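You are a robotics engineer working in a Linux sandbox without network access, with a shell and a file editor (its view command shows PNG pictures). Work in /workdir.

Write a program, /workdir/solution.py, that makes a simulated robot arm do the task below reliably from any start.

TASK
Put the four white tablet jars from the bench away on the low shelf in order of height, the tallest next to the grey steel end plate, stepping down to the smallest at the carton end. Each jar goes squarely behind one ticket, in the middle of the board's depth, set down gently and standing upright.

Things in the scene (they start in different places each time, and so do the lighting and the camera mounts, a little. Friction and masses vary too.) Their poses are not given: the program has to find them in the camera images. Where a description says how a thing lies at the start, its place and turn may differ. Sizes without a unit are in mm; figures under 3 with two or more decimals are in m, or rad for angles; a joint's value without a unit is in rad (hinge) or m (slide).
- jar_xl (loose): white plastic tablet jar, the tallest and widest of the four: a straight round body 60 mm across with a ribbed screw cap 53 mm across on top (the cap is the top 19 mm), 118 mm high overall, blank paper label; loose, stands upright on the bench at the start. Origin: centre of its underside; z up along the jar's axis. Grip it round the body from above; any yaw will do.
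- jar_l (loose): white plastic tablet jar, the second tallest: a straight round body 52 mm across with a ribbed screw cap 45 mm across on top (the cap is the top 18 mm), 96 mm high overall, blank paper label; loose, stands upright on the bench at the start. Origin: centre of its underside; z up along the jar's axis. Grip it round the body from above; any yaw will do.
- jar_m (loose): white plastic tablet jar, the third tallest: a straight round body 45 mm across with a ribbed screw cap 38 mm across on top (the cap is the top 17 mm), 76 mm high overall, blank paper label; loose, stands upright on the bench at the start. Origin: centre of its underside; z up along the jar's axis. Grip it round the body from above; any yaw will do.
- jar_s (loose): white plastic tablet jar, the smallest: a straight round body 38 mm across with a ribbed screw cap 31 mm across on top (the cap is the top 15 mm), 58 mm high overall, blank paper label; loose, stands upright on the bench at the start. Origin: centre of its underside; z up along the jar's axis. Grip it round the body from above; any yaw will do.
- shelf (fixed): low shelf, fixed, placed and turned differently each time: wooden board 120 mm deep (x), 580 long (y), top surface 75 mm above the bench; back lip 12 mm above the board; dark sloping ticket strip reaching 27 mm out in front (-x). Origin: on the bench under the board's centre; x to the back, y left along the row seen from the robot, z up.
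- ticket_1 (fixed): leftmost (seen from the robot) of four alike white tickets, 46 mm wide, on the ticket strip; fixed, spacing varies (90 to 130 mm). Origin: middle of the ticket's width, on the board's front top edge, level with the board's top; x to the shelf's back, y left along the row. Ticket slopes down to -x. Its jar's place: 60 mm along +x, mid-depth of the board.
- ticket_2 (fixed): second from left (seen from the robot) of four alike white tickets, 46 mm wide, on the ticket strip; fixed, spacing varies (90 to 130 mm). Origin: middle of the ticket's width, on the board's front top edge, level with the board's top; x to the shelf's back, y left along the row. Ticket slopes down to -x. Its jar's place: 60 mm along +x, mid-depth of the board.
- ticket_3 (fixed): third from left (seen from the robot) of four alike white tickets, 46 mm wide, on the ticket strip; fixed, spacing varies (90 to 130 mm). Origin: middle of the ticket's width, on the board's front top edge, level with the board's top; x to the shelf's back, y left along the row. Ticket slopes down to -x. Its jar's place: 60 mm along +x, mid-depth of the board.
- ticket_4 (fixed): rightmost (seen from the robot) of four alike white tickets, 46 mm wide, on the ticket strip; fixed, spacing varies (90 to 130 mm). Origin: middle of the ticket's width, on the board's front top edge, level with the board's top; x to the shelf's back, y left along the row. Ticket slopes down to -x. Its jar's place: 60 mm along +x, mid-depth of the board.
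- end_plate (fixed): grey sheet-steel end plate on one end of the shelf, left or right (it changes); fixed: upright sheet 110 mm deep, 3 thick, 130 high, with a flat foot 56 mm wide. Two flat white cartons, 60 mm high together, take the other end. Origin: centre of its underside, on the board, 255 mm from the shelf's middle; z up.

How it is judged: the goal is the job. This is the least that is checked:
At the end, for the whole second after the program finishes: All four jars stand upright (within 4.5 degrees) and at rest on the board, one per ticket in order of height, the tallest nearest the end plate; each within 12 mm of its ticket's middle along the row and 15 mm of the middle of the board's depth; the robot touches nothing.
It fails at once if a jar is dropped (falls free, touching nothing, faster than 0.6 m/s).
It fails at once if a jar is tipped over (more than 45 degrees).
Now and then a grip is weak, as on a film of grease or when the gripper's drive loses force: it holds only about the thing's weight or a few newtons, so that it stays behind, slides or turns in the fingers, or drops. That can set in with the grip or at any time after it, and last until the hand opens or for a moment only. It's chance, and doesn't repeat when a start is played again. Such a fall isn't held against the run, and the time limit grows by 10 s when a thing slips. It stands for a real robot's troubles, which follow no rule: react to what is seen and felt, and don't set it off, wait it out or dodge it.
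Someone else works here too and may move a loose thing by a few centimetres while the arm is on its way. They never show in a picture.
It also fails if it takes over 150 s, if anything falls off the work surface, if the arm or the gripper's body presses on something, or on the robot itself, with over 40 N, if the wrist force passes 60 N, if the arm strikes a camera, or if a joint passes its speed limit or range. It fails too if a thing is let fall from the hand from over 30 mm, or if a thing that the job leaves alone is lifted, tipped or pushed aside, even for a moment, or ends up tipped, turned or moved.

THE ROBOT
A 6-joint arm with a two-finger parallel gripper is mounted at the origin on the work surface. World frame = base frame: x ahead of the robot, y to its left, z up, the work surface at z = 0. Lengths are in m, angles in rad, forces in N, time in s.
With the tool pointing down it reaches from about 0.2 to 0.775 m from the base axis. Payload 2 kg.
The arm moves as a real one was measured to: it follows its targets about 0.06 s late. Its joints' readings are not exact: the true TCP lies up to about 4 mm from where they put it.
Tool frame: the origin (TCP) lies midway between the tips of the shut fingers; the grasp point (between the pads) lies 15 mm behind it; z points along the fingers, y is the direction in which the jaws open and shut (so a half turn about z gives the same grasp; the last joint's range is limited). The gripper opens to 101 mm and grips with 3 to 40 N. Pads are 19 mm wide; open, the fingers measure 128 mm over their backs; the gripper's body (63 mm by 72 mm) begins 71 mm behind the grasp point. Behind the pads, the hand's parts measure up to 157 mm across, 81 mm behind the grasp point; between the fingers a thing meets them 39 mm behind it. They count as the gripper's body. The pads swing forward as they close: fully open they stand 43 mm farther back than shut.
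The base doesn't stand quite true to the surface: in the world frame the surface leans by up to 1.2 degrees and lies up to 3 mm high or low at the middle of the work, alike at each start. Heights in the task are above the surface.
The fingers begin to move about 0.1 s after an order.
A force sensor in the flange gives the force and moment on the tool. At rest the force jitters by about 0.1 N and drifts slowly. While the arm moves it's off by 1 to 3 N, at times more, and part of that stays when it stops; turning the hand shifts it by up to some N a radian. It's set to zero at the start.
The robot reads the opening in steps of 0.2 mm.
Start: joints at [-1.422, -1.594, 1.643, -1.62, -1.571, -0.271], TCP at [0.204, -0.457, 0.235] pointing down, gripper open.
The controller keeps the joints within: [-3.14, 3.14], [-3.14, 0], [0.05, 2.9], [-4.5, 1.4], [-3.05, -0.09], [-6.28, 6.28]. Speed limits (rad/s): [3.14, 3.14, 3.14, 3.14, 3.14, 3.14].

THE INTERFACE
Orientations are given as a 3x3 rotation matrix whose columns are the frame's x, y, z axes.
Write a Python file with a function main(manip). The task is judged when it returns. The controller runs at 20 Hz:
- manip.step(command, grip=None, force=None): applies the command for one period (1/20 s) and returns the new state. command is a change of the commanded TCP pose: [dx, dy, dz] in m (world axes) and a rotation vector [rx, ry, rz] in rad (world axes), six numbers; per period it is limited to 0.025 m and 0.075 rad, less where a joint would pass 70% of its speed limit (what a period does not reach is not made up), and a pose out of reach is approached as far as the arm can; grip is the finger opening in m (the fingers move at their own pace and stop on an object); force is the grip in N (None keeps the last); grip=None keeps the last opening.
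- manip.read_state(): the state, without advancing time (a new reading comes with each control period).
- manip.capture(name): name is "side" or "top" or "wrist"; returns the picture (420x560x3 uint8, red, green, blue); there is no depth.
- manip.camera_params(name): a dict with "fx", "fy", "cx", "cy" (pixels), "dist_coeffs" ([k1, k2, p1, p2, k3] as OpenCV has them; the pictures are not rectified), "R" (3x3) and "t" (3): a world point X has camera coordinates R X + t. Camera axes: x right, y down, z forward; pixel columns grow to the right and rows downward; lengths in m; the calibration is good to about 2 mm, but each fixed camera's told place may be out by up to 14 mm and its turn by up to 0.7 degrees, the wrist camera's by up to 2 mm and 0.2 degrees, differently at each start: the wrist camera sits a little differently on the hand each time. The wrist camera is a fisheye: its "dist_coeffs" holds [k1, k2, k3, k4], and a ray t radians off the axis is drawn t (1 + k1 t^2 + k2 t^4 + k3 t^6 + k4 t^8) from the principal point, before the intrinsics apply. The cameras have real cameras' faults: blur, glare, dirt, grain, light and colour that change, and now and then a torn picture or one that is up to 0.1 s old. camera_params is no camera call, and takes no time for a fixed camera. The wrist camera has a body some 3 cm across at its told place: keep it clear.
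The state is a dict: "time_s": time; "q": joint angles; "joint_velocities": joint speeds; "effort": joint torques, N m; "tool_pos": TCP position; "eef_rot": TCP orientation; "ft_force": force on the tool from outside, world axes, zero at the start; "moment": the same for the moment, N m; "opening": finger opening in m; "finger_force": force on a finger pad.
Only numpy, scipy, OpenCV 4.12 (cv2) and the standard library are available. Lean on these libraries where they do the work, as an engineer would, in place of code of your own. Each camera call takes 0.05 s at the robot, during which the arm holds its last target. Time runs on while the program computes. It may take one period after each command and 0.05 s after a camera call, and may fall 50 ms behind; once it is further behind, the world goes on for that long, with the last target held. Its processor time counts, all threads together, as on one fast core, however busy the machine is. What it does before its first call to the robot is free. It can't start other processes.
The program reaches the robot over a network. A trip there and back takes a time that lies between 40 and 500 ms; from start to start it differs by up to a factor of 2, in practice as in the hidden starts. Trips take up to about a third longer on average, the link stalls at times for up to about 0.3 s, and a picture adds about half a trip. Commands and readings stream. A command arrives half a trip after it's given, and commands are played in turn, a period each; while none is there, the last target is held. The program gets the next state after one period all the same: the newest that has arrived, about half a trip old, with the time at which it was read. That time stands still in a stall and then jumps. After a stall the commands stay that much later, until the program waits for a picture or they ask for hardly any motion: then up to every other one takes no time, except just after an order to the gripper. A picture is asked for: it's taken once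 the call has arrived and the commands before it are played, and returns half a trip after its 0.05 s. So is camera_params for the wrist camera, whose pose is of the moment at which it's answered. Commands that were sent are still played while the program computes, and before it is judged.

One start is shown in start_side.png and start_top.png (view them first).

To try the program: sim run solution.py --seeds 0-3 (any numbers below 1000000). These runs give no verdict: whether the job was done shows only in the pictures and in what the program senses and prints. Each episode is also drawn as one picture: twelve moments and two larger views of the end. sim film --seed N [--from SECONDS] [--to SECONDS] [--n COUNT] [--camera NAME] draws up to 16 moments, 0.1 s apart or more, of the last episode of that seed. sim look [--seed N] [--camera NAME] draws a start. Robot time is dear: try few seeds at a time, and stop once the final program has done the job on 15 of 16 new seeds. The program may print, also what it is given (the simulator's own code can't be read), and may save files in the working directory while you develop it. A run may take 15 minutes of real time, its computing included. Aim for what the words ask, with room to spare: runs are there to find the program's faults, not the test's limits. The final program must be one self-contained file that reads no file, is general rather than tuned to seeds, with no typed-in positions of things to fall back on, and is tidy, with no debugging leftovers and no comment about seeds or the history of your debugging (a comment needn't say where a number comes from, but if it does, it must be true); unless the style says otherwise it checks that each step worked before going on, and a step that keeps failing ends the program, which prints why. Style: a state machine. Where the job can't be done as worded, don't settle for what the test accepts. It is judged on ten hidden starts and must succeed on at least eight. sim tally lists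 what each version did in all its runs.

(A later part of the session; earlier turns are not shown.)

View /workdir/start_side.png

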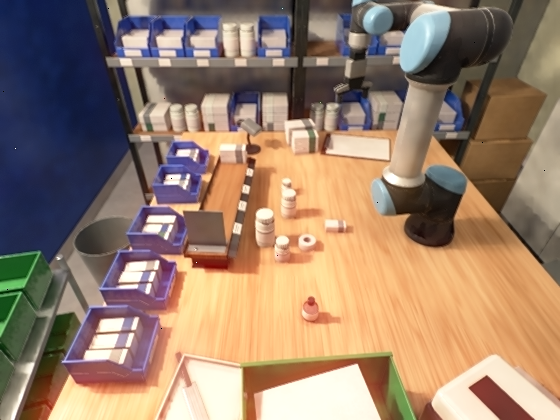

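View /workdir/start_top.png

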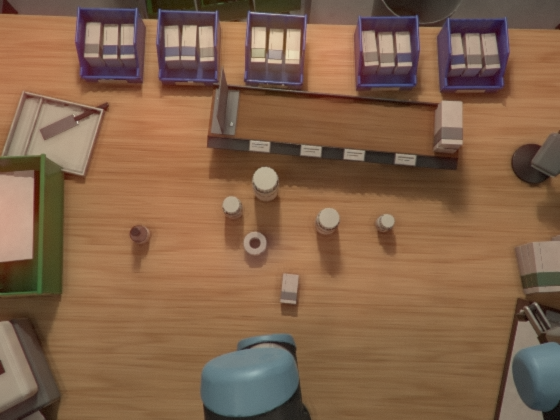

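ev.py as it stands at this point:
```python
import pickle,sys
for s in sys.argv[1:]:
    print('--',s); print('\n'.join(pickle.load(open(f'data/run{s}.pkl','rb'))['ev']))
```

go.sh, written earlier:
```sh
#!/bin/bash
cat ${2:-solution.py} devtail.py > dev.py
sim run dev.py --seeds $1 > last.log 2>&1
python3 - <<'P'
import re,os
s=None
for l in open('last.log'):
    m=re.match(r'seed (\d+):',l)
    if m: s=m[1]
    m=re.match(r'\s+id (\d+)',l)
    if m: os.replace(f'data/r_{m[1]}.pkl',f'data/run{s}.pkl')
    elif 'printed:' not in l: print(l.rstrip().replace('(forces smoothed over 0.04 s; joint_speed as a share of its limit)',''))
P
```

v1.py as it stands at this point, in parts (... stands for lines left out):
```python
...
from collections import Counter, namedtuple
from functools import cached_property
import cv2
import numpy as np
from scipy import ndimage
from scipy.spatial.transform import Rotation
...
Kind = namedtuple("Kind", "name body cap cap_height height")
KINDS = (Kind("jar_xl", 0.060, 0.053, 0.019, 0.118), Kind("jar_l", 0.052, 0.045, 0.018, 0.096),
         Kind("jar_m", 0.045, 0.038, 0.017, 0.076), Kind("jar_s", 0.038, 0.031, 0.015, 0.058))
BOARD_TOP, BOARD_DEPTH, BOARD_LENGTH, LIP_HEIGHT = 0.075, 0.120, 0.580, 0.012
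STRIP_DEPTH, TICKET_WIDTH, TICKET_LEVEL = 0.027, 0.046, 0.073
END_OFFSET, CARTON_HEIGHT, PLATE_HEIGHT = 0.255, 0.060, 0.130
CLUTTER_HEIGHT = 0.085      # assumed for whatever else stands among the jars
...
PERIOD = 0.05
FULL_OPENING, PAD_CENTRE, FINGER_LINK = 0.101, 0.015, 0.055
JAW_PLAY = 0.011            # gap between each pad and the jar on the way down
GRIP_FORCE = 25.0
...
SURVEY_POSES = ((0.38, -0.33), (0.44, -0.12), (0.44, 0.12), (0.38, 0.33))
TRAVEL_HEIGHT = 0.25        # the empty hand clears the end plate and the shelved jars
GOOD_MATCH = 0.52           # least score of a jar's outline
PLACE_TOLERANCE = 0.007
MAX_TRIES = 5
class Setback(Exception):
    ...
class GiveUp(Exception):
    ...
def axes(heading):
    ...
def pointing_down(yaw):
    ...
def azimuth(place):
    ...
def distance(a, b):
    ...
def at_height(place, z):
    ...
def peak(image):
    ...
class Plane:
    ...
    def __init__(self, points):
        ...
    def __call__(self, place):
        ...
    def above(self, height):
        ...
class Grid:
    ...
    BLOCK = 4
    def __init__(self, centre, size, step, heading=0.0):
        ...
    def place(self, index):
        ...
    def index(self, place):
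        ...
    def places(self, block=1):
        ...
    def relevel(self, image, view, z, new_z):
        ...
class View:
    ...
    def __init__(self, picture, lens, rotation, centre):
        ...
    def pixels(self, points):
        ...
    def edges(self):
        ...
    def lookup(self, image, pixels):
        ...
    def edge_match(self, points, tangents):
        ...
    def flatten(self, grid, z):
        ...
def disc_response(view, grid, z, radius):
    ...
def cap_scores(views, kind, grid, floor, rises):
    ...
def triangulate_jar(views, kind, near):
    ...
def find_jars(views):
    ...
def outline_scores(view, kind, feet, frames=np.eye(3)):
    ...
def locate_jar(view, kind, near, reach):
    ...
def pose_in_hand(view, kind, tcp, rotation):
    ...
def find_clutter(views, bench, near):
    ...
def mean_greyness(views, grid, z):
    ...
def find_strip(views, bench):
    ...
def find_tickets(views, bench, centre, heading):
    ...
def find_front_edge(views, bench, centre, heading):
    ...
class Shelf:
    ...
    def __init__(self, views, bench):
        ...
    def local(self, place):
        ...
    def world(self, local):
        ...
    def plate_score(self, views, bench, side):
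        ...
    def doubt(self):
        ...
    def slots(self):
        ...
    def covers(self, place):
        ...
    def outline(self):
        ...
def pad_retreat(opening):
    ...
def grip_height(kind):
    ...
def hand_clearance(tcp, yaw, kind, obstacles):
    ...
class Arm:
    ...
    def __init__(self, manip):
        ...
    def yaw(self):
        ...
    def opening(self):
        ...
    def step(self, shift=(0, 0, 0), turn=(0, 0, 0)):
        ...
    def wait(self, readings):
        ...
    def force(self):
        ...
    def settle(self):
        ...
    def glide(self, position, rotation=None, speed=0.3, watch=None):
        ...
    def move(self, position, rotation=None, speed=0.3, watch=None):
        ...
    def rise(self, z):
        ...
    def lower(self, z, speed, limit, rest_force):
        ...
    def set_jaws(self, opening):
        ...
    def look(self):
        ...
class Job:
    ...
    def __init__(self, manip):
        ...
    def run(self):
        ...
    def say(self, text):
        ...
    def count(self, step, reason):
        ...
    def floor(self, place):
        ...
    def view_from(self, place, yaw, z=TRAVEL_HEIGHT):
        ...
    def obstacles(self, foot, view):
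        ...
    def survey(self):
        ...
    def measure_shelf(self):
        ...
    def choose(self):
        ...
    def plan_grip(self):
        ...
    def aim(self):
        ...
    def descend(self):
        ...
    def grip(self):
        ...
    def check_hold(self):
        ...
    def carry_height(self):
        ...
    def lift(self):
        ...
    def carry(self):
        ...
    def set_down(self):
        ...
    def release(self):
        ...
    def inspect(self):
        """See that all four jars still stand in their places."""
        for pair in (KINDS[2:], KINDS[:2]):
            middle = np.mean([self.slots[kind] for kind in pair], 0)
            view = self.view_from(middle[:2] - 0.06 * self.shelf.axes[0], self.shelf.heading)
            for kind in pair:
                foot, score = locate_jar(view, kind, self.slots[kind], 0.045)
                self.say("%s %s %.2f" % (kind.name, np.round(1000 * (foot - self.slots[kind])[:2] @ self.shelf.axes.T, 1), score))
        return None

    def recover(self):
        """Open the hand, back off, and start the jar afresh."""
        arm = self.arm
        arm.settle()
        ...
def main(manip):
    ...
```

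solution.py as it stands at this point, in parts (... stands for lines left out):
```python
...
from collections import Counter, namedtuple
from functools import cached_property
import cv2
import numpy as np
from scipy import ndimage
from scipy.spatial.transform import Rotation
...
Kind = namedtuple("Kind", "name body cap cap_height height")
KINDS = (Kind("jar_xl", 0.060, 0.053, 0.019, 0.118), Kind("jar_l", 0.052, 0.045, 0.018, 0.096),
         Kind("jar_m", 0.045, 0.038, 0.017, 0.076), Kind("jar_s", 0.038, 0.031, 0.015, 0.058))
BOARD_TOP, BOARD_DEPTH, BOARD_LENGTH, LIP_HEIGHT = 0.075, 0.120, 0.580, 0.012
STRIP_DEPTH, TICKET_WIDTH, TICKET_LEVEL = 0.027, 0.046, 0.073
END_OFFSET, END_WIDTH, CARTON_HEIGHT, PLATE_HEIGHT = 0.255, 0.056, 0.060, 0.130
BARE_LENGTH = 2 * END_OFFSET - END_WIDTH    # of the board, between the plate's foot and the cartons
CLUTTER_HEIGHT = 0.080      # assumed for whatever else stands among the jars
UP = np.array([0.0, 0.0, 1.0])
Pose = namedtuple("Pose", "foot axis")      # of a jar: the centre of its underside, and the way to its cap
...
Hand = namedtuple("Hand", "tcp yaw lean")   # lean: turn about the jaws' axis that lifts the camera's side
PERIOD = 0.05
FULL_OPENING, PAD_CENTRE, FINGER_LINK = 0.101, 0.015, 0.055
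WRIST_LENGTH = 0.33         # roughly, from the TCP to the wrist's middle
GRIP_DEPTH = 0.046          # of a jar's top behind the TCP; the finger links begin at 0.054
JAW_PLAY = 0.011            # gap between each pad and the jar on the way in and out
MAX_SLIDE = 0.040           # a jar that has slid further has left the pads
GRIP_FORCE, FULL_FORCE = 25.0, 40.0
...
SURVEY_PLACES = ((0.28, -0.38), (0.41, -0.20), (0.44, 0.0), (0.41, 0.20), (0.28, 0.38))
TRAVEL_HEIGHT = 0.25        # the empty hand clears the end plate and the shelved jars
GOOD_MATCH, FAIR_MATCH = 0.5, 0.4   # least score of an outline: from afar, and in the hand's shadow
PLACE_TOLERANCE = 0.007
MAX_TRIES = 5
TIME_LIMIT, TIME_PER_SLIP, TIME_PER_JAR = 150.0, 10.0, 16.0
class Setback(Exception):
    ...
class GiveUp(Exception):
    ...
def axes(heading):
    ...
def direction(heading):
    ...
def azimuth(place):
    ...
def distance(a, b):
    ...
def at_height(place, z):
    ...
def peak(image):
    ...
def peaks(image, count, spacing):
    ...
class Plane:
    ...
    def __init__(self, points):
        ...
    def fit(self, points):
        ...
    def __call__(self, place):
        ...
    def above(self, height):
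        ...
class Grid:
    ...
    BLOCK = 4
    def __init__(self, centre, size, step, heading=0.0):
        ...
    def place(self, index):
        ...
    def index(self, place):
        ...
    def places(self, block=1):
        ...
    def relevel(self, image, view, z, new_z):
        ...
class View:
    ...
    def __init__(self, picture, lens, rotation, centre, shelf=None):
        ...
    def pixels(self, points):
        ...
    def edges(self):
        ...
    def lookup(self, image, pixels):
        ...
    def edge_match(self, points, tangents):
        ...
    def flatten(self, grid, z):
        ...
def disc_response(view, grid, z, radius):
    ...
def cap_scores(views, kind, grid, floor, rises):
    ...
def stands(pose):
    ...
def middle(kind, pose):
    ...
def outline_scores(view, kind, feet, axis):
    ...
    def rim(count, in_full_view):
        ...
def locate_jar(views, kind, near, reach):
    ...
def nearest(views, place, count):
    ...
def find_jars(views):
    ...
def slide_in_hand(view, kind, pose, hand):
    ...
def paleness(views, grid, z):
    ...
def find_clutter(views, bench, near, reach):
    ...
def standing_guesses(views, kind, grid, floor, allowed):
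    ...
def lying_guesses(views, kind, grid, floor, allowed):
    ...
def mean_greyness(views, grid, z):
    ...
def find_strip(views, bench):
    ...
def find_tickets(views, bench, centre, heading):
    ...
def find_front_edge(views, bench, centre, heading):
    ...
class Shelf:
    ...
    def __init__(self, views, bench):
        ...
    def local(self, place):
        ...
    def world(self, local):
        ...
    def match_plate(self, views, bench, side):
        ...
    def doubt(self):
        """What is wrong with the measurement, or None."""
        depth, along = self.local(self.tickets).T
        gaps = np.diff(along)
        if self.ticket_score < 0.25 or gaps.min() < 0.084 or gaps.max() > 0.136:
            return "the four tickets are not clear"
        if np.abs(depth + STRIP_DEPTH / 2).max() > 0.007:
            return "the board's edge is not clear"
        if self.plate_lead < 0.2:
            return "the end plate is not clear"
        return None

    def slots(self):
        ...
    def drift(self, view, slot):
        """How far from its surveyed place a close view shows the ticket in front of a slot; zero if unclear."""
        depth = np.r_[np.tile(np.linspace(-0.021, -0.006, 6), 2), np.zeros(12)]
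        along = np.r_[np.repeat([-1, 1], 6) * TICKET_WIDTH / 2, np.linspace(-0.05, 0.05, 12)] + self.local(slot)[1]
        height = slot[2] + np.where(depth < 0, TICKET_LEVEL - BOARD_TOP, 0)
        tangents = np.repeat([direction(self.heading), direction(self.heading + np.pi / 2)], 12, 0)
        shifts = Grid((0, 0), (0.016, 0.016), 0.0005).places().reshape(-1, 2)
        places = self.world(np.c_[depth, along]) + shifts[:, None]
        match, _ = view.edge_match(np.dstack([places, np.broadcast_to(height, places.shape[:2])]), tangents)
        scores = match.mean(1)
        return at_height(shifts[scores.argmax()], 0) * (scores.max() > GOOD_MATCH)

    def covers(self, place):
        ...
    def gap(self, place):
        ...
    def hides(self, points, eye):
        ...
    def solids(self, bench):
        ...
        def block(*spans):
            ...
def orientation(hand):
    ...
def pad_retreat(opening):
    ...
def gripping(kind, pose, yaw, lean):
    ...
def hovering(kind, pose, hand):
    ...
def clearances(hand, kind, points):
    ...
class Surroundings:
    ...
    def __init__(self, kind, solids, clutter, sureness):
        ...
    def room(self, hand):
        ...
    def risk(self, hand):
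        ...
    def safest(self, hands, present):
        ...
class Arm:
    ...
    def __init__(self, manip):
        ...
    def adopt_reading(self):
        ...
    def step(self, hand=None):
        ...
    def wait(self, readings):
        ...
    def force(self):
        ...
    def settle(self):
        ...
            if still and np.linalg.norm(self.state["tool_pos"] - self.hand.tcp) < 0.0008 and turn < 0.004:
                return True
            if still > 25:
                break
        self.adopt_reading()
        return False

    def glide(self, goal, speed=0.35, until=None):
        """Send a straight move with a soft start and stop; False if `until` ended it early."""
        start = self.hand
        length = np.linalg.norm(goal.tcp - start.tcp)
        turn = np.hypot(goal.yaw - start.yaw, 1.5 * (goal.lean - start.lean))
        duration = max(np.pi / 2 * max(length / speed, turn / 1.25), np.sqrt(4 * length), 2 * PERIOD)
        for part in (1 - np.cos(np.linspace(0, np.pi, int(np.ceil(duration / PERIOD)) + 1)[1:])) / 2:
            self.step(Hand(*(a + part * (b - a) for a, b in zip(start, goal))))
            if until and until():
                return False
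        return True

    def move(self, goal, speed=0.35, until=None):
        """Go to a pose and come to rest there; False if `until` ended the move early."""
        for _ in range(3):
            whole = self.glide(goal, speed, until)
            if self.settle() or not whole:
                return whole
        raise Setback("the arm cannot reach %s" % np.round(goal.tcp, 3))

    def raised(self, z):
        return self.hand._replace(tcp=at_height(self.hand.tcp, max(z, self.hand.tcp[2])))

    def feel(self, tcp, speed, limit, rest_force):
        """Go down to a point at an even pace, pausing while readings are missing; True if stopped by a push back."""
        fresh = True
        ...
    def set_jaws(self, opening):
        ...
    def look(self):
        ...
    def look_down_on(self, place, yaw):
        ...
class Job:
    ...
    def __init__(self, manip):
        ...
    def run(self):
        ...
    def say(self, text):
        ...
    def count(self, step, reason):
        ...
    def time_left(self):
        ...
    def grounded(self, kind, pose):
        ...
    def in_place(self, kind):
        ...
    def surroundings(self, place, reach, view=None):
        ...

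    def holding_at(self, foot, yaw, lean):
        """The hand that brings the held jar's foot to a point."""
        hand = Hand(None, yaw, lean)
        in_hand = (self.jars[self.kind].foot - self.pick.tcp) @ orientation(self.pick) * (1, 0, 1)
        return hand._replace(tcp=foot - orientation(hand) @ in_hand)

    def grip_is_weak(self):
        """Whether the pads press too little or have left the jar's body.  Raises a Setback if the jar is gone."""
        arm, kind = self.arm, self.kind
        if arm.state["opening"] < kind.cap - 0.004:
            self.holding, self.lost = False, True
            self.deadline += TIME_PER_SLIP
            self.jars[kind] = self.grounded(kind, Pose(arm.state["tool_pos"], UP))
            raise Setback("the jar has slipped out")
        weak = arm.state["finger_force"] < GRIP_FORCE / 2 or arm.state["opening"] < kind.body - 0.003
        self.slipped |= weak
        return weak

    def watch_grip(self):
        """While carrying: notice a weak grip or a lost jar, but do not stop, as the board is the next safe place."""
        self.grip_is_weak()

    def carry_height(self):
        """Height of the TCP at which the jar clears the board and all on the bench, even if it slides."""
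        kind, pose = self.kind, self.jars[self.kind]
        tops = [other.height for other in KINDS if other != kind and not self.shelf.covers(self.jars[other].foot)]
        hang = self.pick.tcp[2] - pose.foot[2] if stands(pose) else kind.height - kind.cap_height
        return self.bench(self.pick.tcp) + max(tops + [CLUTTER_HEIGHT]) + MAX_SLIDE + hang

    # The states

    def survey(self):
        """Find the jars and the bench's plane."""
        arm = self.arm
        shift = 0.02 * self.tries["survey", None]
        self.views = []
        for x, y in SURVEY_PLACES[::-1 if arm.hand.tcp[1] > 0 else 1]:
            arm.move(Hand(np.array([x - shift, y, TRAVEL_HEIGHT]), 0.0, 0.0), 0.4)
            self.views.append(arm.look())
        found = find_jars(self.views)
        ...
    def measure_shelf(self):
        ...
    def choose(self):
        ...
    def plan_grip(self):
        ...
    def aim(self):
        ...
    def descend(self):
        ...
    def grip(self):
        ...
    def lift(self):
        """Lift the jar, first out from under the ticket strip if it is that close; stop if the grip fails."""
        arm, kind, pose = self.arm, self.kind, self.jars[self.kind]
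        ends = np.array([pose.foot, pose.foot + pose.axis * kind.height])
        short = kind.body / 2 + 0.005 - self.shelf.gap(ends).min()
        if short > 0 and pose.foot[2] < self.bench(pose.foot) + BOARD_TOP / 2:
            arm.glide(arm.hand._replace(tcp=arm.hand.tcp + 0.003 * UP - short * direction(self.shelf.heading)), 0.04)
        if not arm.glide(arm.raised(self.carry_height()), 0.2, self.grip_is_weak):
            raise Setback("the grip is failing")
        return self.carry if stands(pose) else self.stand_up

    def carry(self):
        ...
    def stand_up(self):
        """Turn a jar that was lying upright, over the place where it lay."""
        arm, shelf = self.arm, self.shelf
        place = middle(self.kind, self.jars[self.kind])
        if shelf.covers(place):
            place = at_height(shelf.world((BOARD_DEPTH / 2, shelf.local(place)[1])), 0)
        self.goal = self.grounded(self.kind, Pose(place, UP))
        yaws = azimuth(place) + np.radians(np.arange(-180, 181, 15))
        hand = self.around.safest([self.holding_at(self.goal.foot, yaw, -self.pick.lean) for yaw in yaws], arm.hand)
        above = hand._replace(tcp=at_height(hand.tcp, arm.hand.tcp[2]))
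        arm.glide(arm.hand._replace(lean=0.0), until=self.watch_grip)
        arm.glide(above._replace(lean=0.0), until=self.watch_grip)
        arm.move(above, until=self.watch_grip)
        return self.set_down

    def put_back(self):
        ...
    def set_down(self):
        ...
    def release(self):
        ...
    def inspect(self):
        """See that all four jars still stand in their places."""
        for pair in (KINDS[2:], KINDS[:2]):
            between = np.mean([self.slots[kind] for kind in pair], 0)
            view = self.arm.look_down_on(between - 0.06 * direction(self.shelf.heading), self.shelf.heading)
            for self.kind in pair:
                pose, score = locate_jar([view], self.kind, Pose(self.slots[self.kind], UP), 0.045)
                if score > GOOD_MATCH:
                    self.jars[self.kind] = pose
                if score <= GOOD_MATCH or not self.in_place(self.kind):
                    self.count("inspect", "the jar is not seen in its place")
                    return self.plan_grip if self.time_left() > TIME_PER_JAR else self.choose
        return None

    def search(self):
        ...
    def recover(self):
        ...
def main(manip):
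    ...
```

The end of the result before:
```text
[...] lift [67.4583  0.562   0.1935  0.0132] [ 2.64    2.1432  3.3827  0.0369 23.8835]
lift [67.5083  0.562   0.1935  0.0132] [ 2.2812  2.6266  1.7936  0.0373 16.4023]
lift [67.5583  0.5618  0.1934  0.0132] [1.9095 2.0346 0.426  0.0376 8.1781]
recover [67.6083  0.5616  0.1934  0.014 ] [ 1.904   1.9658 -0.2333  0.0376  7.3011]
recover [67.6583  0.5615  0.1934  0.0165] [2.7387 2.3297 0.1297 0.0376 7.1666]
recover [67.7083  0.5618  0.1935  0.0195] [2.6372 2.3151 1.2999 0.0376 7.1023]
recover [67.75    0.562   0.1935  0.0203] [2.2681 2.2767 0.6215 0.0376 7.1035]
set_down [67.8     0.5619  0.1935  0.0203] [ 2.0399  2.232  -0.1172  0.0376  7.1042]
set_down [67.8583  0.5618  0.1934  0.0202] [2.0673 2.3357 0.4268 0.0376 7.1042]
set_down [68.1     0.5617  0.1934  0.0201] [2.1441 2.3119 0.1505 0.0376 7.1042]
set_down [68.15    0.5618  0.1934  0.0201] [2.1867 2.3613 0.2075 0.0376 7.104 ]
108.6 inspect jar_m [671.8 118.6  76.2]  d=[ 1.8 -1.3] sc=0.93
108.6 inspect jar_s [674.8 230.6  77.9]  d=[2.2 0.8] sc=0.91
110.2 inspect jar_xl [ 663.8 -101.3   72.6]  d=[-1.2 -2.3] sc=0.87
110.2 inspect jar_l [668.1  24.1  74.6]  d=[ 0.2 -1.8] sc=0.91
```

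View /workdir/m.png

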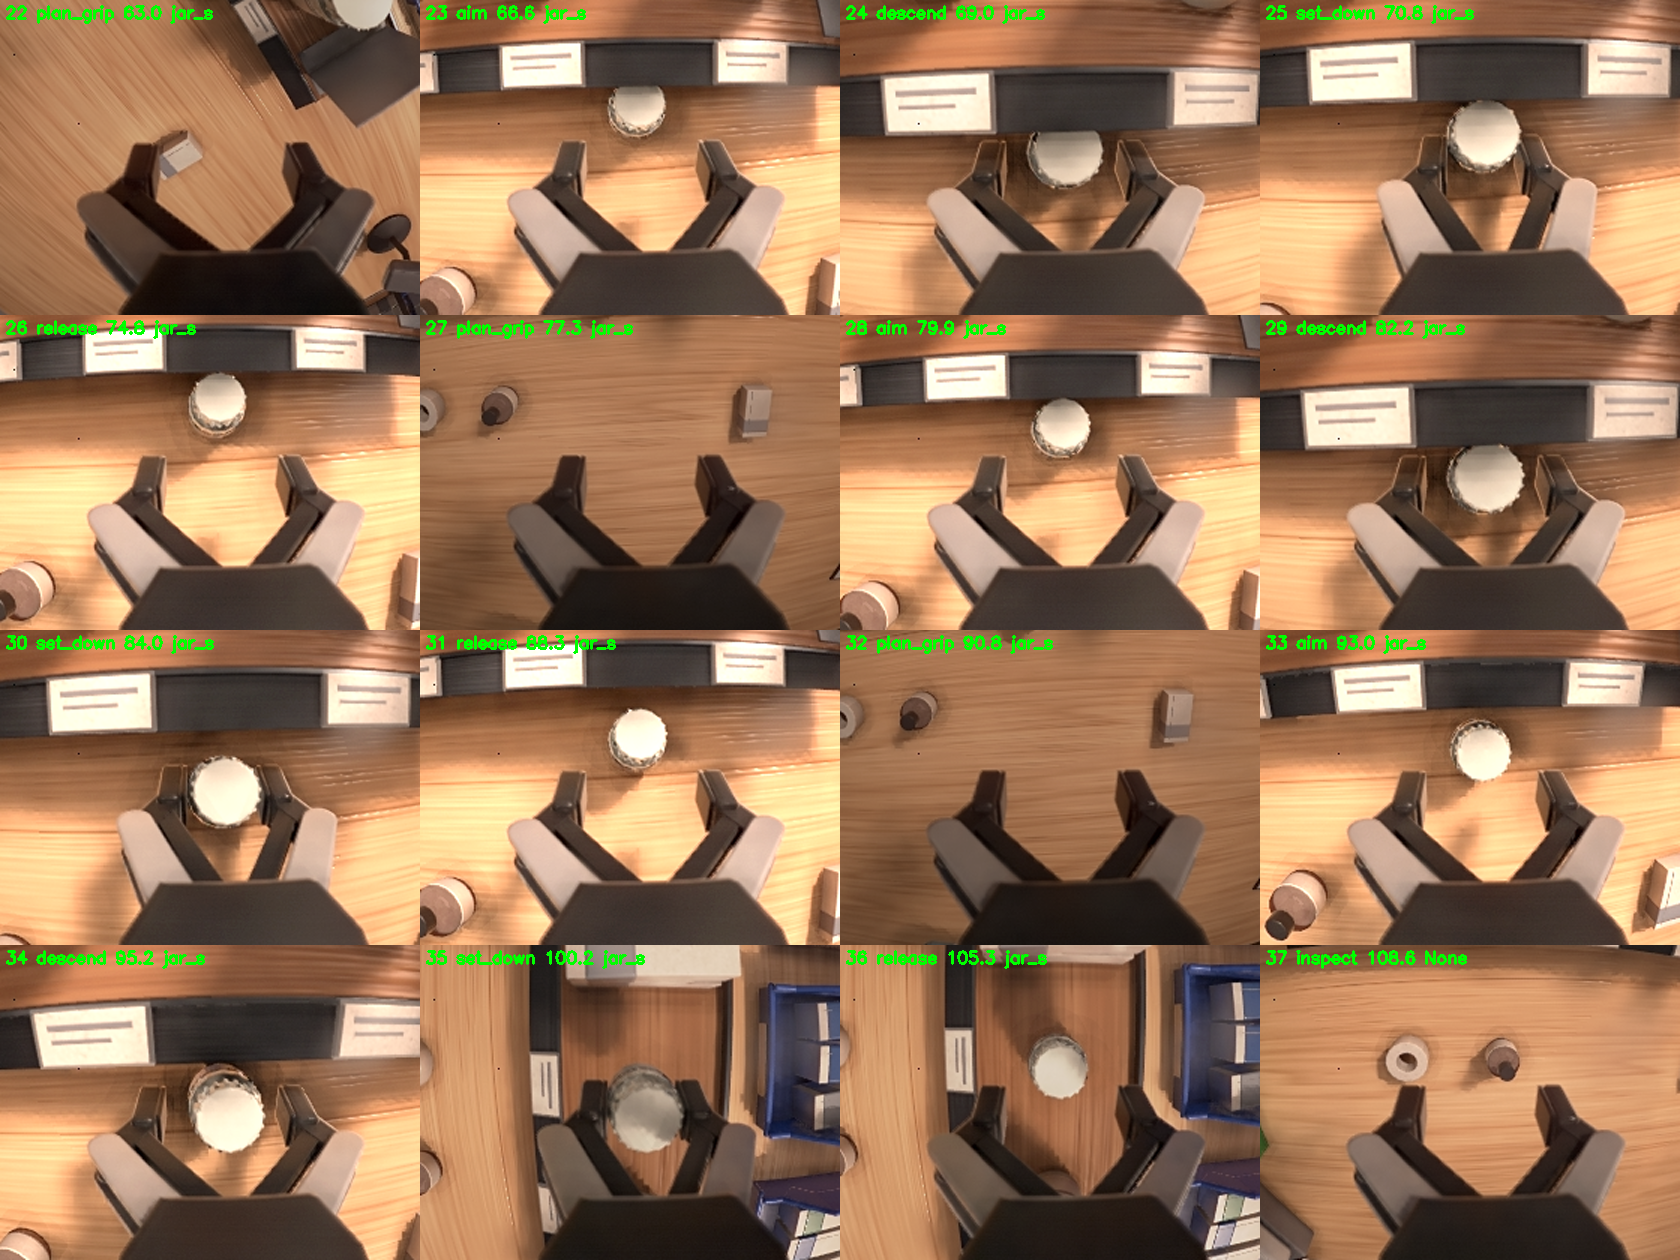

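```bash
cd /workdir; python3 - <<'E'
s=open('solution.py').read()
def cut(s,a,b,new):
    i=s.index(a); j=s.index(b,i) if b else len(s); return s[:i]+new+s[j:]
def rep(a,b):
    global s
    assert s.count(a)==1,(a,s.count(a)); s=s.replace(a,b)
rep("Grid((0, 0), (0.016, 0.016), 0.0005)","Grid((0, 0), (0.02, 0.02), 0.0005)")
s=cut(s,"        if short > 0 and pose.foot[2]","        return self.carry if",'''        if short > 0 and pose.foot[2] < self.bench(pose.foot) + BOARD_TOP / 2:
            out = arm.hand.tcp + 0.003 * UP - short * direction(self.shelf.heading)
            arm.glide(arm.hand._replace(tcp=out), 0.04, self.insist_on_grip)
        arm.glide(arm.raised(self.carry_height()), 0.2, self.insist_on_grip)
''')
s=cut(s,"    def grip_is_weak","    def carry_height",'''    def watch_grip(self):
        """Note if the pads press too little or have left the jar's body.  It is a setback if the jar is gone."""
        state, kind = self.arm.state, self.kind
        if state["opening"] < kind.cap - 0.004:
            self.holding, self.lost = False, True
            self.deadline += TIME_PER_SLIP
            self.jars[kind] = self.grounded(kind, Pose(state["tool_pos"], UP))
            raise Setback("the jar has slipped out")
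        self.slipped |= state["finger_force"] < GRIP_FORCE / 2 or state["opening"] < kind.body - 0.003

    def insist_on_grip(self):
        """While the jar is still over the place it came from, a weak grip is a setback too."""
        self.watch_grip()
        if self.slipped:
            raise Setback("the grip is failing")

''')
s=cut(s,"    def glide(self","    def raised",'''    def glide(self, goal, speed=0.35, watch=None):
        """Send a straight move with a soft start and stop; `watch` is called after each period."""
        start = self.hand
        length = np.linalg.norm(goal.tcp - start.tcp)
        turn = np.hypot(goal.yaw - start.yaw, 1.5 * (goal.lean - start.lean))
        duration = max(np.pi / 2 * max(length / speed, turn / 1.25), np.sqrt(4 * length), 2 * PERIOD)
        for part in (1 - np.cos(np.linspace(0, np.pi, int(np.ceil(duration / PERIOD)) + 1)[1:])) / 2:
            self.step(Hand(*(a + part * (b - a) for a, b in zip(start, goal))))
            if watch:
                watch()

    def move(self, goal, speed=0.35, watch=None):
        """Go to a pose and come to rest there."""
        for _ in range(3):
            self.glide(goal, speed, watch)
            if self.settle():
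                return
        raise Setback("the arm cannot reach %s" % np.round(goal.tcp, 3))

''')
s=s.replace("until=self.watch_grip","watch=self.watch_grip")
s=cut(s,"            for self.kind in pair:","        return None\n\n    def search",'''            for kind in pair:
                pose, score = locate_jar([view], kind, Pose(self.slots[kind], UP), 0.045)
                if score > GOOD_MATCH:
                    self.jars[kind] = pose
                if score <= GOOD_MATCH or not self.in_place(kind):
                    self.kind = kind
                    self.count("inspect", "the jar is not seen in its place")
                    return self.plan_grip if self.time_left() > TIME_PER_JAR else self.choose
''')
open('solution.py','w').write(s)
E
awk 'length>120{print FILENAME": "FNR}' solution.py; wc -l solution.py; sed -n 1,130p solution.py; sed -n '/^class Job/,$p' solution.py
```

```bash
cd /workdir; mk(){ (cat solution.py; echo "WHICH,WHEN=$1,$2"; cat droptail.py) > drop.py; }
mk 2 14; ./go.sh 13 drop.py| grep -v drawn; mk 3 14; ./go.sh 19 drop.py| grep -v drawn; mk 1 50; ./go.sh 17 drop.py| grep -v drawn; python3 ev.py 13 19 17 | grep -E '^--|LY|lean 0.[1-9]|lean -|sc=0.[0-5]' | grep -v 'search.*sc=0.[0-4]'
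```

```text
1072 solution.py
"""Put four tablet jars on the shelf, one behind each ticket, the tallest next to the end plate.

Everything is measured with the wrist camera: its pictures are laid onto level planes, where a cap
is a disc of known size and the ticket strip a straight band.  `Job` is the state machine.
Units are m, rad, N and s.
"""
from collections import Counter, namedtuple
from functools import cached_property

import cv2
import numpy as np
from scipy import ndimage
from scipy.spatial.transform import Rotation

cv2.setNumThreads(1)

# The things
Kind = namedtuple("Kind", "name body cap cap_height height")
KINDS = (Kind("jar_xl", 0.060, 0.053, 0.019, 0.118), Kind("jar_l", 0.052, 0.045, 0.018, 0.096),
         Kind("jar_m", 0.045, 0.038, 0.017, 0.076), Kind("jar_s", 0.038, 0.031, 0.015, 0.058))
BOARD_TOP, BOARD_DEPTH, BOARD_LENGTH, LIP_HEIGHT = 0.075, 0.120, 0.580, 0.012
STRIP_DEPTH, TICKET_WIDTH, TICKET_LEVEL = 0.027, 0.046, 0.073
END_OFFSET, END_WIDTH, CARTON_HEIGHT, PLATE_HEIGHT = 0.255, 0.056, 0.060, 0.130
BARE_LENGTH = 2 * END_OFFSET - END_WIDTH    # of the board, between the plate's foot and the cartons
CLUTTER_HEIGHT = 0.080      # assumed for whatever else stands among the jars
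UP = np.array([0.0, 0.0, 1.0])
Pose = namedtuple("Pose", "foot axis")      # of a jar: the centre of its underside, and the way to its cap

# The hand
Hand = namedtuple("Hand", "tcp yaw lean")   # lean: turn about the jaws' axis that lifts the camera's side
PERIOD = 0.05
FULL_OPENING, PAD_CENTRE, FINGER_LINK = 0.101, 0.015, 0.055
WRIST_LENGTH = 0.33         # roughly, from the TCP to the wrist's middle
GRIP_DEPTH = 0.046          # of a jar's top behind the TCP; the finger links begin at 0.054
JAW_PLAY = 0.011            # gap between each pad and the jar on the way in and out
MAX_SLIDE = 0.040           # a jar that has slid further has left the pads
GRIP_FORCE, FULL_FORCE = 25.0, 40.0

# The job
SURVEY_PLACES = ((0.28, -0.38), (0.41, -0.20), (0.44, 0.0), (0.41, 0.20), (0.28, 0.38))
TRAVEL_HEIGHT = 0.25        # the empty hand clears the end plate and the shelved jars
GOOD_MATCH, FAIR_MATCH = 0.5, 0.4   # least score of an outline: from afar, and in the hand's shadow
PLACE_TOLERANCE = 0.007
MAX_TRIES = 5
TIME_LIMIT, TIME_PER_SLIP, TIME_PER_JAR = 150.0, 10.0, 16.0


class Setback(Exception):
    """A step did not work; the job can recover."""


class GiveUp(Exception):
    """The job cannot go on."""


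def axes(heading):
    """Rows: the level unit vectors along a heading and to the left of it."""
    return np.array([[np.cos(heading), np.sin(heading)], [-np.sin(heading), np.cos(heading)]])


def direction(heading):
    return np.array([np.cos(heading), np.sin(heading), 0.0])


def azimuth(place):
    return np.arctan2(place[1], place[0])


def distance(a, b):
    """Level distance."""
    return np.linalg.norm(np.asarray(a)[..., :2] - np.asarray(b)[..., :2], axis=-1)


def at_height(place, z):
    return np.r_[place[:2], z]


def peak(image):
    return np.array(np.unravel_index(np.argmax(image), image.shape))


def peaks(image, count, spacing):
    """The highest few cells that are some way apart."""
    image, cells = image.copy(), []
    for _ in range(count):
        cells.append(peak(image))
        cv2.circle(image, cells[-1][::-1].tolist(), spacing, 0, -1)
    return np.array(cells)


# ---------------------------------------------------------------------------------------- pictures

class Plane:
    """A nearly level plane fitted through points, of which one may be stray; call it for its height at a place."""

    def __init__(self, points):
        points = np.array(points)
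        if self.fit(points) > 0.004 ** 2:
            self.fit(min((np.delete(points, i, 0) for i in range(len(points))), key=self.fit))

    def fit(self, points):
        """Least squares with a slight pull towards level; returns the sum of squares."""
        self.origin = points.mean(0)
        spread = np.vstack([points - self.origin, 0.05 * np.eye(2, 3)])
        self.slope, squares, _, _ = np.linalg.lstsq(spread[:, :2], spread[:, 2], rcond=None)
        return squares[0]

    def __call__(self, place):
        return self.origin[2] + (np.asarray(place)[..., :2] - self.origin[:2]) @ self.slope

    def above(self, height):
        return lambda place: self(place) + height


class Grid:
    """A level raster: the row number grows along `heading`, the column number to the left of it."""
    BLOCK = 4

    def __init__(self, centre, size, step, heading=0.0):
        self.centre, self.step, self.axes = np.array(centre[:2], float), step, axes(heading)
        self.shape = tuple(int(np.ceil(s / step / self.BLOCK)) * self.BLOCK for s in size)
        self.middle = (np.array(self.shape) - 1) / 2

    def place(self, index):
        return self.centre + (np.asarray(index) - self.middle) * self.step @ self.axes

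    def index(self, place):
        return (np.asarray(place)[..., :2] - self.centre) @ self.axes.T / self.step + self.middle

    def places(self, block=1):
class Job:
    """The state machine.  Each state is a method that returns the next state, or raises a Setback.

    survey > measure_shelf > choose > plan_grip > aim > descend > grip > lift > carry > set_down > release
    > choose ... > inspect.  A setback leads to recover, a missing jar to search, a failing grip to put_back,
    and a jar picked up lying goes through stand_up in place of carry.
    """

    def __init__(self, manip):
        self.arm = Arm(manip)
        self.views = []                     # the survey's pictures
        self.bench = self.shelf = None
        self.slots = {}                     # where each jar's foot belongs
        self.jars = {}                      # each jar's pose when last seen
        self.kind = None                    # the jar in work,
        self.around = self.pick = None      # its surroundings and the hand that takes it,
        self.goal = None                    # and the pose it is to be let go in
        self.drift = np.zeros(3)            # of the ticket, seen from the set-down, against the survey
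        self.holding = self.slipped = self.lost = False
        self.deadline = TIME_LIMIT
        self.tries = Counter()

    def run(self):
        state = self.survey
        while state:
            try:
                state = state()
            except Setback as setback:
                self.count(state.__name__, setback)
                state = self.recover

    def say(self, text):
        print("%6.1f s  %s%s" % (self.arm.state["time_s"], self.kind.name + ": " if self.kind else "", text))

    def count(self, step, reason):
        """Note that a step failed, and give up if it keeps failing."""
        self.say("%s: %s" % (step, reason))
        self.tries[step, self.kind] += 1
        if self.tries[step, self.kind] >= MAX_TRIES:
            raise GiveUp("%s failed %d times; last: %s" % (step, MAX_TRIES, reason))

    def time_left(self):
        return self.deadline - self.arm.state["time_s"]

    def grounded(self, kind, pose):
        """The pose moved up or down onto the board or, beside the shelf, the bench."""
        place = middle(kind, pose)
        floor = self.bench(place) + BOARD_TOP * self.shelf.covers(place)
        return pose._replace(foot=at_height(pose.foot, floor + (0 if stands(pose) else kind.body / 2)))

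    def in_place(self, kind):
        return stands(self.jars[kind]) and distance(self.jars[kind].foot, self.slots[kind]) < PLACE_TOLERANCE

    def surroundings(self, place, reach, view=None):
        """The shelf and the other jars around a place and, given a fresh view of it, the clutter."""
        solids = [self.shelf.solids(self.bench)]
        for kind, pose in self.jars.items():
            if kind != self.kind:
                frame = Rotation.align_vectors([pose.axis], [UP])[0]
                rim = np.array([direction(a) for a in np.linspace(0, 2 * np.pi, 30)]) * kind.body / 2
                solids += [pose.foot + frame.apply(rim + UP * z) for z in np.linspace(0, kind.height, 8)]
        solids = np.vstack(solids)
        clutter, sureness = np.zeros((0, 2)), np.zeros(0)
        if view:
            clutter, sureness = find_clutter(self.views + [view], self.bench, place, reach)
            foreign = (distance(clutter, place) > self.kind.body / 2 + 0.008) & (self.shelf.gap(clutter) > 0.005)
            clutter, sureness = clutter[foreign], sureness[foreign]
        return Surroundings(self.kind, solids[distance(solids, place) < reach],
                            np.c_[clutter, self.bench(clutter)], sureness)

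    def holding_at(self, foot, yaw, lean):
        """The hand that brings the held jar's foot to a point."""
        hand = Hand(None, yaw, lean)
        in_hand = (self.jars[self.kind].foot - self.pick.tcp) @ orientation(self.pick) * (1, 0, 1)
        return hand._replace(tcp=foot - orientation(hand) @ in_hand)

    def watch_grip(self):
        """Note if the pads press too little or have left the jar's body.  It is a setback if the jar is gone."""
        state, kind = self.arm.state, self.kind
        if state["opening"] < kind.cap - 0.004:
            self.holding, self.lost = False, True
            self.deadline += TIME_PER_SLIP
            self.jars[kind] = self.grounded(kind, Pose(state["tool_pos"], UP))
            raise Setback("the jar has slipped out")
        self.slipped |= state["finger_force"] < GRIP_FORCE / 2 or state["opening"] < kind.body - 0.003

    def insist_on_grip(self):
        """While the jar is still over the place it came from, a weak grip is a setback too."""
        self.watch_grip()
        if self.slipped:
            raise Setback("the grip is failing")

    def carry_height(self):
        """Height of the TCP at which the jar clears the board and all on the bench, even if it slides."""
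        kind, pose = self.kind, self.jars[self.kind]
        tops = [other.height for other in KINDS if other != kind and not self.shelf.covers(self.jars[other].foot)]
        hang = self.pick.tcp[2] - pose.foot[2] if stands(pose) else kind.height - kind.cap_height
        return self.bench(self.pick.tcp) + max(tops + [CLUTTER_HEIGHT]) + MAX_SLIDE + hang

    # The states

    def survey(self):
        """Find the jars and the bench's plane."""
        arm = self.arm
        shift = 0.02 * self.tries["survey", None]
        self.views = []
        for x, y in SURVEY_PLACES[::-1 if arm.hand.tcp[1] > 0 else 1]:
            arm.move(Hand(np.array([x - shift, y, TRAVEL_HEIGHT]), 0.0, 0.0), 0.4)
            self.views.append(arm.look())
        found = find_jars(self.views)
        for kind in KINDS:
            if kind not in found or found[kind][1] < 0.3:
                raise Setback("%s is not to be seen" % kind.name)
        self.jars = {kind: Pose(foot, UP) for kind, (foot, _) in found.items()}
        self.bench = Plane([pose.foot for pose in self.jars.values()])
        return self.measure_shelf

    def measure_shelf(self):
        """Look at the shelf from above, and settle which jar goes where."""
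        centre, heading = find_strip(self.views, self.bench)
        spread = 0.10 + 0.03 * self.tries["measure_shelf", None]
        for along in (spread, -spread):
            self.views.append(self.arm.look_down_on(centre + (0.04, along) @ axes(heading), heading))
        tickets, _ = find_tickets(self.views, self.bench, centre, heading)
        bench = Plane([pose.foot for pose in self.jars.values()] + list(tickets - UP * TICKET_LEVEL))
        shelf = Shelf(self.views, bench)
        if shelf.doubt():
            raise Setback(shelf.doubt())
        self.bench, self.shelf, self.arm.shelf = bench, shelf, shelf
        self.jars = {kind: self.grounded(kind, pose) for kind, pose in self.jars.items()}
        self.slots = {kind: at_height(place, self.bench(place) + BOARD_TOP) for kind, place in shelf.slots().items()}
        self.say("the end plate is on the %s" % ("left" if shelf.plate_side > 0 else "right"))
        return self.choose

    def choose(self):
        """Take the tallest jar that is not in its place: that keeps tall neighbours out of the hand's way."""
        self.kind = next((kind for kind in KINDS if not self.in_place(kind)), None)
        if self.time_left() < (TIME_PER_JAR if self.kind else TIME_PER_JAR / 2):
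            raise GiveUp("no time is left for %s" % (self.kind.name if self.kind else "the last look at the row"))
        return self.plan_grip if self.kind else self.inspect

    def plan_grip(self):
        """Look straight down at the jar, and pick the pose of the hand that leaves most room."""
        arm, kind = self.arm, self.kind
        place = middle(kind, self.jars[kind])
        view = arm.look_down_on(place, np.clip(arm.hand.yaw, azimuth(place) - 1, azimuth(place) + 1))
        pose, score = locate_jar([view], kind, self.jars[kind], 0.06 if stands(self.jars[kind]) else 0.02)
        if score < GOOD_MATCH:
            self.lost = True
            raise Setback("the jar is not where it was")
        self.jars[kind] = pose = self.grounded(kind, pose)
        if self.in_place(kind):
            return self.choose
        self.around = self.surroundings(middle(kind, pose), 0.17 if stands(pose) else 0.26, view)
        if stands(pose):
            yaws = azimuth(place) + np.radians(np.arange(-90, 91, 5))
            hands = [gripping(kind, pose, yaw, 0.0) for yaw in yaws]
            if min(map(self.around.risk, hands)) > 1:
                hands += [gripping(kind, pose, yaw, lean) for yaw in yaws for lean in (-0.3, 0.3, 0.55)]
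        else:
            # The wrist leans towards the cap, so that it leans as much the other way once the jar is upright.
            hands = [gripping(kind, pose, np.unwrap([azimuth(place), azimuth(-side * pose.axis)])[1], side * np.pi / 4)
                     for side in (-1, 1)]
        self.pick = self.around.safest(hands, arm.hand)
        return self.aim

    def aim(self):
        """Hover over the jar until a picture confirms that it is in front of the fingers."""
        arm, kind = self.arm, self.kind
        planned = self.jars[kind]
        arm.jaws, arm.squeeze = kind.body + 2 * JAW_PLAY, GRIP_FORCE if stands(planned) else FULL_FORCE
        hover = hovering(kind, planned, self.pick)
        arm.glide(hover._replace(tcp=at_height(hover.tcp, TRAVEL_HEIGHT)))
        for _ in range(3):
            expected = self.jars[kind]
            arm.move(hovering(kind, expected, self.pick))
            pose, score = locate_jar([arm.look()], kind, expected, 0.05 if stands(planned) else 0.015)
            if score < FAIR_MATCH:
                raise Setback("the jar is not in front of the fingers")
            self.jars[kind] = pose
            if distance(pose.foot, planned.foot) > 0.010:
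                raise Setback("the jar has been moved")
            self.pick = gripping(kind, pose, self.pick.yaw, self.pick.lean)
            if distance(pose.foot, expected.foot) < 0.005:
                return self.descend
        raise Setback("the pictures disagree on where the jar is")

    def descend(self):
        """Bring the open fingers down around the jar, and see that it is still there."""
        arm, kind = self.arm, self.kind
        arm.set_jaws(kind.body + 2 * JAW_PLAY)
        rest = arm.force()
        arm.glide(hovering(kind, self.jars[kind], self.pick))
        if arm.feel(self.pick.tcp, 0.04 if self.around.room(self.pick) > 0.008 else 0.012, 5.0, rest):
            raise Setback("the fingers met something")
        pose, _ = locate_jar([arm.look()], kind, self.jars[kind], 0.02)
        if distance(pose.foot, self.jars[kind].foot) > 0.007:
            raise Setback("the jar is not between the fingers")
        return self.grip

    def grip(self):
        """Close the fingers; their opening must be the jar's width, and their force the one ordered."""
        arm, kind = self.arm, self.kind
        arm.set_jaws(kind.cap - 0.008)
        state = arm.wait(2)[-1]
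        if abs(state["opening"] - kind.body) > 0.003:
            raise Setback("the fingers closed to %.1f mm" % (1000 * state["opening"]))
        if state["finger_force"] < GRIP_FORCE / 2:
            self.count("grip", "the grip is weak")
            arm.set_jaws(kind.body + JAW_PLAY)
            return self.grip
        self.holding, self.slipped = True, False
        return self.lift

    def lift(self):
        """Lift the jar, first out from under the ticket strip if it is that close; stop if the grip fails."""
        arm, kind, pose = self.arm, self.kind, self.jars[self.kind]
        ends = np.array([pose.foot, pose.foot + pose.axis * kind.height])
        short = kind.body / 2 + 0.005 - self.shelf.gap(ends).min()
        if short > 0 and pose.foot[2] < self.bench(pose.foot) + BOARD_TOP / 2:
            out = arm.hand.tcp + 0.003 * UP - short * direction(self.shelf.heading)
            arm.glide(arm.hand._replace(tcp=out), 0.04, self.insist_on_grip)
        arm.glide(arm.raised(self.carry_height()), 0.2, self.insist_on_grip)
        return self.carry if stands(pose) else self.stand_up

    def carry(self):
        """Bring the jar in over the shelf's front, with the jaws across the board and clear of the neighbours."""
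        arm, shelf, slot = self.arm, self.shelf, self.slots[self.kind]
        turns = (-np.pi / 2, np.pi / 2) + ((0,) if self.pick.lean > 0 else ())
        hands = [self.holding_at(slot, shelf.heading + turn, self.pick.lean) for turn in turns]
        hand = self.surroundings(slot, 0.2).safest(hands, arm.hand)
        above = at_height(hand.tcp, arm.hand.tcp[2] + self.bench(slot) - self.bench(arm.hand.tcp))
        front = -0.12 * direction(shelf.heading)
        if shelf.covers(arm.hand.tcp):
            arm.glide(arm.hand._replace(tcp=arm.hand.tcp + front), 0.2, self.watch_grip)
        arm.glide(hand._replace(tcp=above + front), 0.3, self.watch_grip)
        arm.move(hand._replace(tcp=above), 0.2, self.watch_grip)
        self.goal = Pose(slot, UP)
        return self.set_down

    def stand_up(self):
        """Turn a jar that was lying upright, over the place where it lay."""
        arm, shelf = self.arm, self.shelf
        place = middle(self.kind, self.jars[self.kind])
        if shelf.covers(place):
            place = at_height(shelf.world((BOARD_DEPTH / 2, shelf.local(place)[1])), 0)
        self.goal = self.grounded(self.kind, Pose(place, UP))
        yaws = azimuth(place) + np.radians(np.arange(-180, 181, 15))
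        hand = self.around.safest([self.holding_at(self.goal.foot, yaw, -self.pick.lean) for yaw in yaws], arm.hand)
        above = hand._replace(tcp=at_height(hand.tcp, arm.hand.tcp[2]))
        arm.glide(arm.hand._replace(lean=0.0), watch=self.watch_grip)
        arm.glide(above._replace(lean=0.0), watch=self.watch_grip)
        arm.move(above, watch=self.watch_grip)
        return self.set_down

    def put_back(self):
        """Return the jar to where it was picked up, clear of the ticket strip."""
        arm, pose = self.arm, self.jars[self.kind]
        if distance(arm.hand.tcp, self.pick.tcp) > 0.03:
            arm.move(self.pick._replace(tcp=at_height(self.pick.tcp, self.carry_height())), 0.2, self.watch_grip)
        shift = at_height(arm.hand.tcp - self.pick.tcp, 0)
        self.goal = pose._replace(foot=pose.foot + shift)
        return self.set_down

    def set_down(self):
        """See how the jar hangs, line it up with its ticket, and lower it until the floor is felt to carry it."""
        arm, kind = self.arm, self.kind
        view = arm.look()
        self.watch_grip()
        down = self.holding_at(self.goal.foot, arm.hand.yaw, arm.hand.lean).tcp
        held = self.goal._replace(foot=self.goal.foot + arm.hand.tcp - down)
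        slide, score = slide_in_hand(view, kind, held, arm.hand)
        if score < FAIR_MATCH or arm.state["opening"] < kind.body - 0.003:
            slide = MAX_SLIDE
        margin = 0.014 if self.slipped else 0.007
        at_ticket = distance(self.goal.foot, self.slots[kind]) < 0.001
        self.drift = self.shelf.drift(view, self.goal.foot) if at_ticket else np.zeros(3)
        down = down + self.drift
        arm.glide(arm.hand._replace(tcp=at_height(down, arm.hand.tcp[2])))
        rest = arm.force()
        near = at_height(down, min(down[2] + max(slide, 0) + margin, arm.hand.tcp[2]))
        if not (arm.feel(near, 0.035, 3.0, rest) or arm.feel(down - 0.007 * UP, 0.007, 2.0, rest)):
            self.say("down at full depth without feeling the floor")
        self.holding = False
        self.jars[kind] = self.goal
        return self.release

    def release(self):
        """Let go, back off, and see where the jar is."""
        arm, kind = self.arm, self.kind
        arm.set_jaws(kind.body + 2 * JAW_PLAY)
        arm.move(hovering(kind, self.goal, arm.hand), 0.1)
        pose, score = locate_jar([arm.look()], kind, self.goal, 0.035 if stands(self.goal) else 0.015)
        if score < FAIR_MATCH:
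            self.count("release", "the jar is not to be seen where it was let go")
            return self.plan_grip
        self.jars[kind] = pose._replace(foot=pose.foot - self.drift)
        if self.in_place(kind):
            self.say("set down %.1f mm from its place" % (1000 * distance(self.jars[kind].foot, self.slots[kind])))
        else:
            self.count("release", "the jar is down, but not yet in its place")
        return self.choose

    def inspect(self):
        """See that all four jars still stand in their places."""
        for pair in (KINDS[2:], KINDS[:2]):
            between = np.mean([self.slots[kind] for kind in pair], 0)
            view = self.arm.look_down_on(between - 0.06 * direction(self.shelf.heading), self.shelf.heading)
            for kind in pair:
                pose, score = locate_jar([view], kind, Pose(self.slots[kind], UP), 0.045)
                if score > GOOD_MATCH:
                    self.jars[kind] = pose
                if score <= GOOD_MATCH or not self.in_place(kind):
                    self.kind = kind
                    self.count("inspect", "the jar is not seen in its place")
                    return self.plan_grip if self.time_left() > TIME_PER_JAR else self.choose
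        return None

    def search(self):
        """Look for a lost jar, standing or lying, on the bench or the board: close by first, then all over."""
        arm, kind = self.arm, self.kind
        last = middle(kind, self.jars[kind])
        if self.tries["search", kind] == 0:
            places, grid = last[:2] + [(0.04, -0.1), (-0.04, 0), (0.04, 0.1)], Grid(last, (0.5, 0.6), 0.002)
        else:
            places, grid = np.add(SURVEY_PLACES, (0.15, 0)), Grid((0.46, 0), (0.7, 1.2), 0.002)
        arm.jaws = FULL_OPENING
        views = [arm.look_down_on(place, 0.0) for place in places]
        cells = grid.places()
        free = np.all([distance(cells, middle(other, pose)) > 0.035
                       for other, pose in self.jars.items() if other != kind], 0)
        matches = []
        for level, allowed in ((0, self.shelf.gap(cells) > 0), (BOARD_TOP, self.shelf.covers(cells))):
            for guesses in (standing_guesses, lying_guesses) if allowed.any() else ():
                for guess in guesses(views, kind, grid, self.bench.above(level), allowed & free):
                    pose, score = locate_jar(nearest(views, guess.foot, 2), kind, guess, 0.010)
                    if not stands(pose):        # what lay there from the start is not the jar
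                        score -= max(np.mean([outline_scores(v, kind, pose.foot[None], pose.axis)
                                              for v in self.views]) - 0.1, 0)
                    matches.append((pose, score))
        pose, score = max(matches, key=lambda match: match[1])
        if score < GOOD_MATCH:
            raise Setback("the jar is not to be found")
        self.say("found %s at %s" % ("standing" if stands(pose) else "lying", np.round(pose.foot, 3)))
        self.jars[kind], self.lost = pose, False
        return self.plan_grip

    def recover(self):
        """After a setback: put down what is held, or open the hand, back off and start the step's jar afresh."""
        arm = self.arm
        arm.settle()
        if not self.shelf:
            return self.measure_shelf if self.bench else self.survey
        if self.holding:
            return self.put_back
        if self.kind and arm.hand.tcp[2] < TRAVEL_HEIGHT - 0.01:
            arm.set_jaws(self.kind.body + 2 * JAW_PLAY)
            arm.glide(arm.hand._replace(tcp=arm.hand.tcp - 0.04 * orientation(arm.hand)[:, 2]), 0.1)
        if self.time_left() < TIME_PER_JAR:
            raise GiveUp("no time is left to try again")
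        return self.search if self.lost or self.tries["aim", self.kind] > 1 else self.choose


def main(manip):
    try:
        Job(manip).run()
        print("All four jars stand in their places.")
    except GiveUp as reason:
        print("Giving up:", reason)
```

```text
seed 13: ran (112.01 s, 2.33 s of it while the program computed)
  peaks : {'wrist_N': 11.37, 'joint_speed': 0.54}; upsets: ['jar_xl was moved 32 mm at 6.0 s']
      13.2 s  the end plate is on the right
      30.2 s  jar_xl: set down 1.6 mm from its place
      45.4 s  jar_l: set down 1.0 mm from its place
      52.4 s  jar_m: lift: the grip is failing
      54.3 s  jar_m: down at full depth without feeling the floor
      56.1 s  jar_m: release: the jar is down, but not yet in its place
    DROP jar_m [0.50575    0.12025    0.11565121]
      63.9 s  jar_m: lift: the grip is failing
      64.7 s  jar_m: set_down: the jar has slipped out
      71.6 s  jar_m: found standing at [0.511 0.12  0.002]
      88.0 s  jar_m: set down 1.1 mm from its place
     105.6 s  jar_s: set down 1.4 mm from its place
    All four jars stand in their places.
1 run
seed 19: ran (104.96 s, 1.52 s of it while the program computed)
  peaks : {'wrist_N': 18.49, 'joint_speed': 0.44}
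      12.7 s  the end plate is on the right
      29.9 s  jar_xl: set down 0.7 mm from its place
      46.5 s  jar_l: set down 0.5 mm from its place
      67.4 s  jar_m: set down 1.1 mm from its place
    DROP jar_s [0.3895     0.256      0.11460049]
      76.4 s  jar_s: lift: the grip is failing
      82.4 s  jar_s: release: the jar is down, but not yet in its place
      98.5 s  jar_s: set down 1.6 mm from its place
    All four jars stand in their places.
1 run
seed 17: ran (95.19 s, 1.39 s of it while the program computed)
  peaks : {'wrist_N': 10.9, 'joint_speed': 0.45}
      12.5 s  the end plate is on the left
      29.2 s  jar_xl: set down 1.4 mm from its place
    DROP jar_l [ 0.64824326 -0.08726474  0.16753278]
      41.8 s  jar_l: release: the jar is down, but not yet in its place
      55.7 s  jar_l: set down 0.5 mm from its place
      71.9 s  jar_m: set down 1.1 mm from its place
      88.8 s  jar_s: set down 0.5 mm from its place
    All four jars stand in their places.
1 run
-- 13
-- 19
76.9 set_down slide -4 sc=0.15
-- 17
38.8 set_down slide -3 sc=0.18
```

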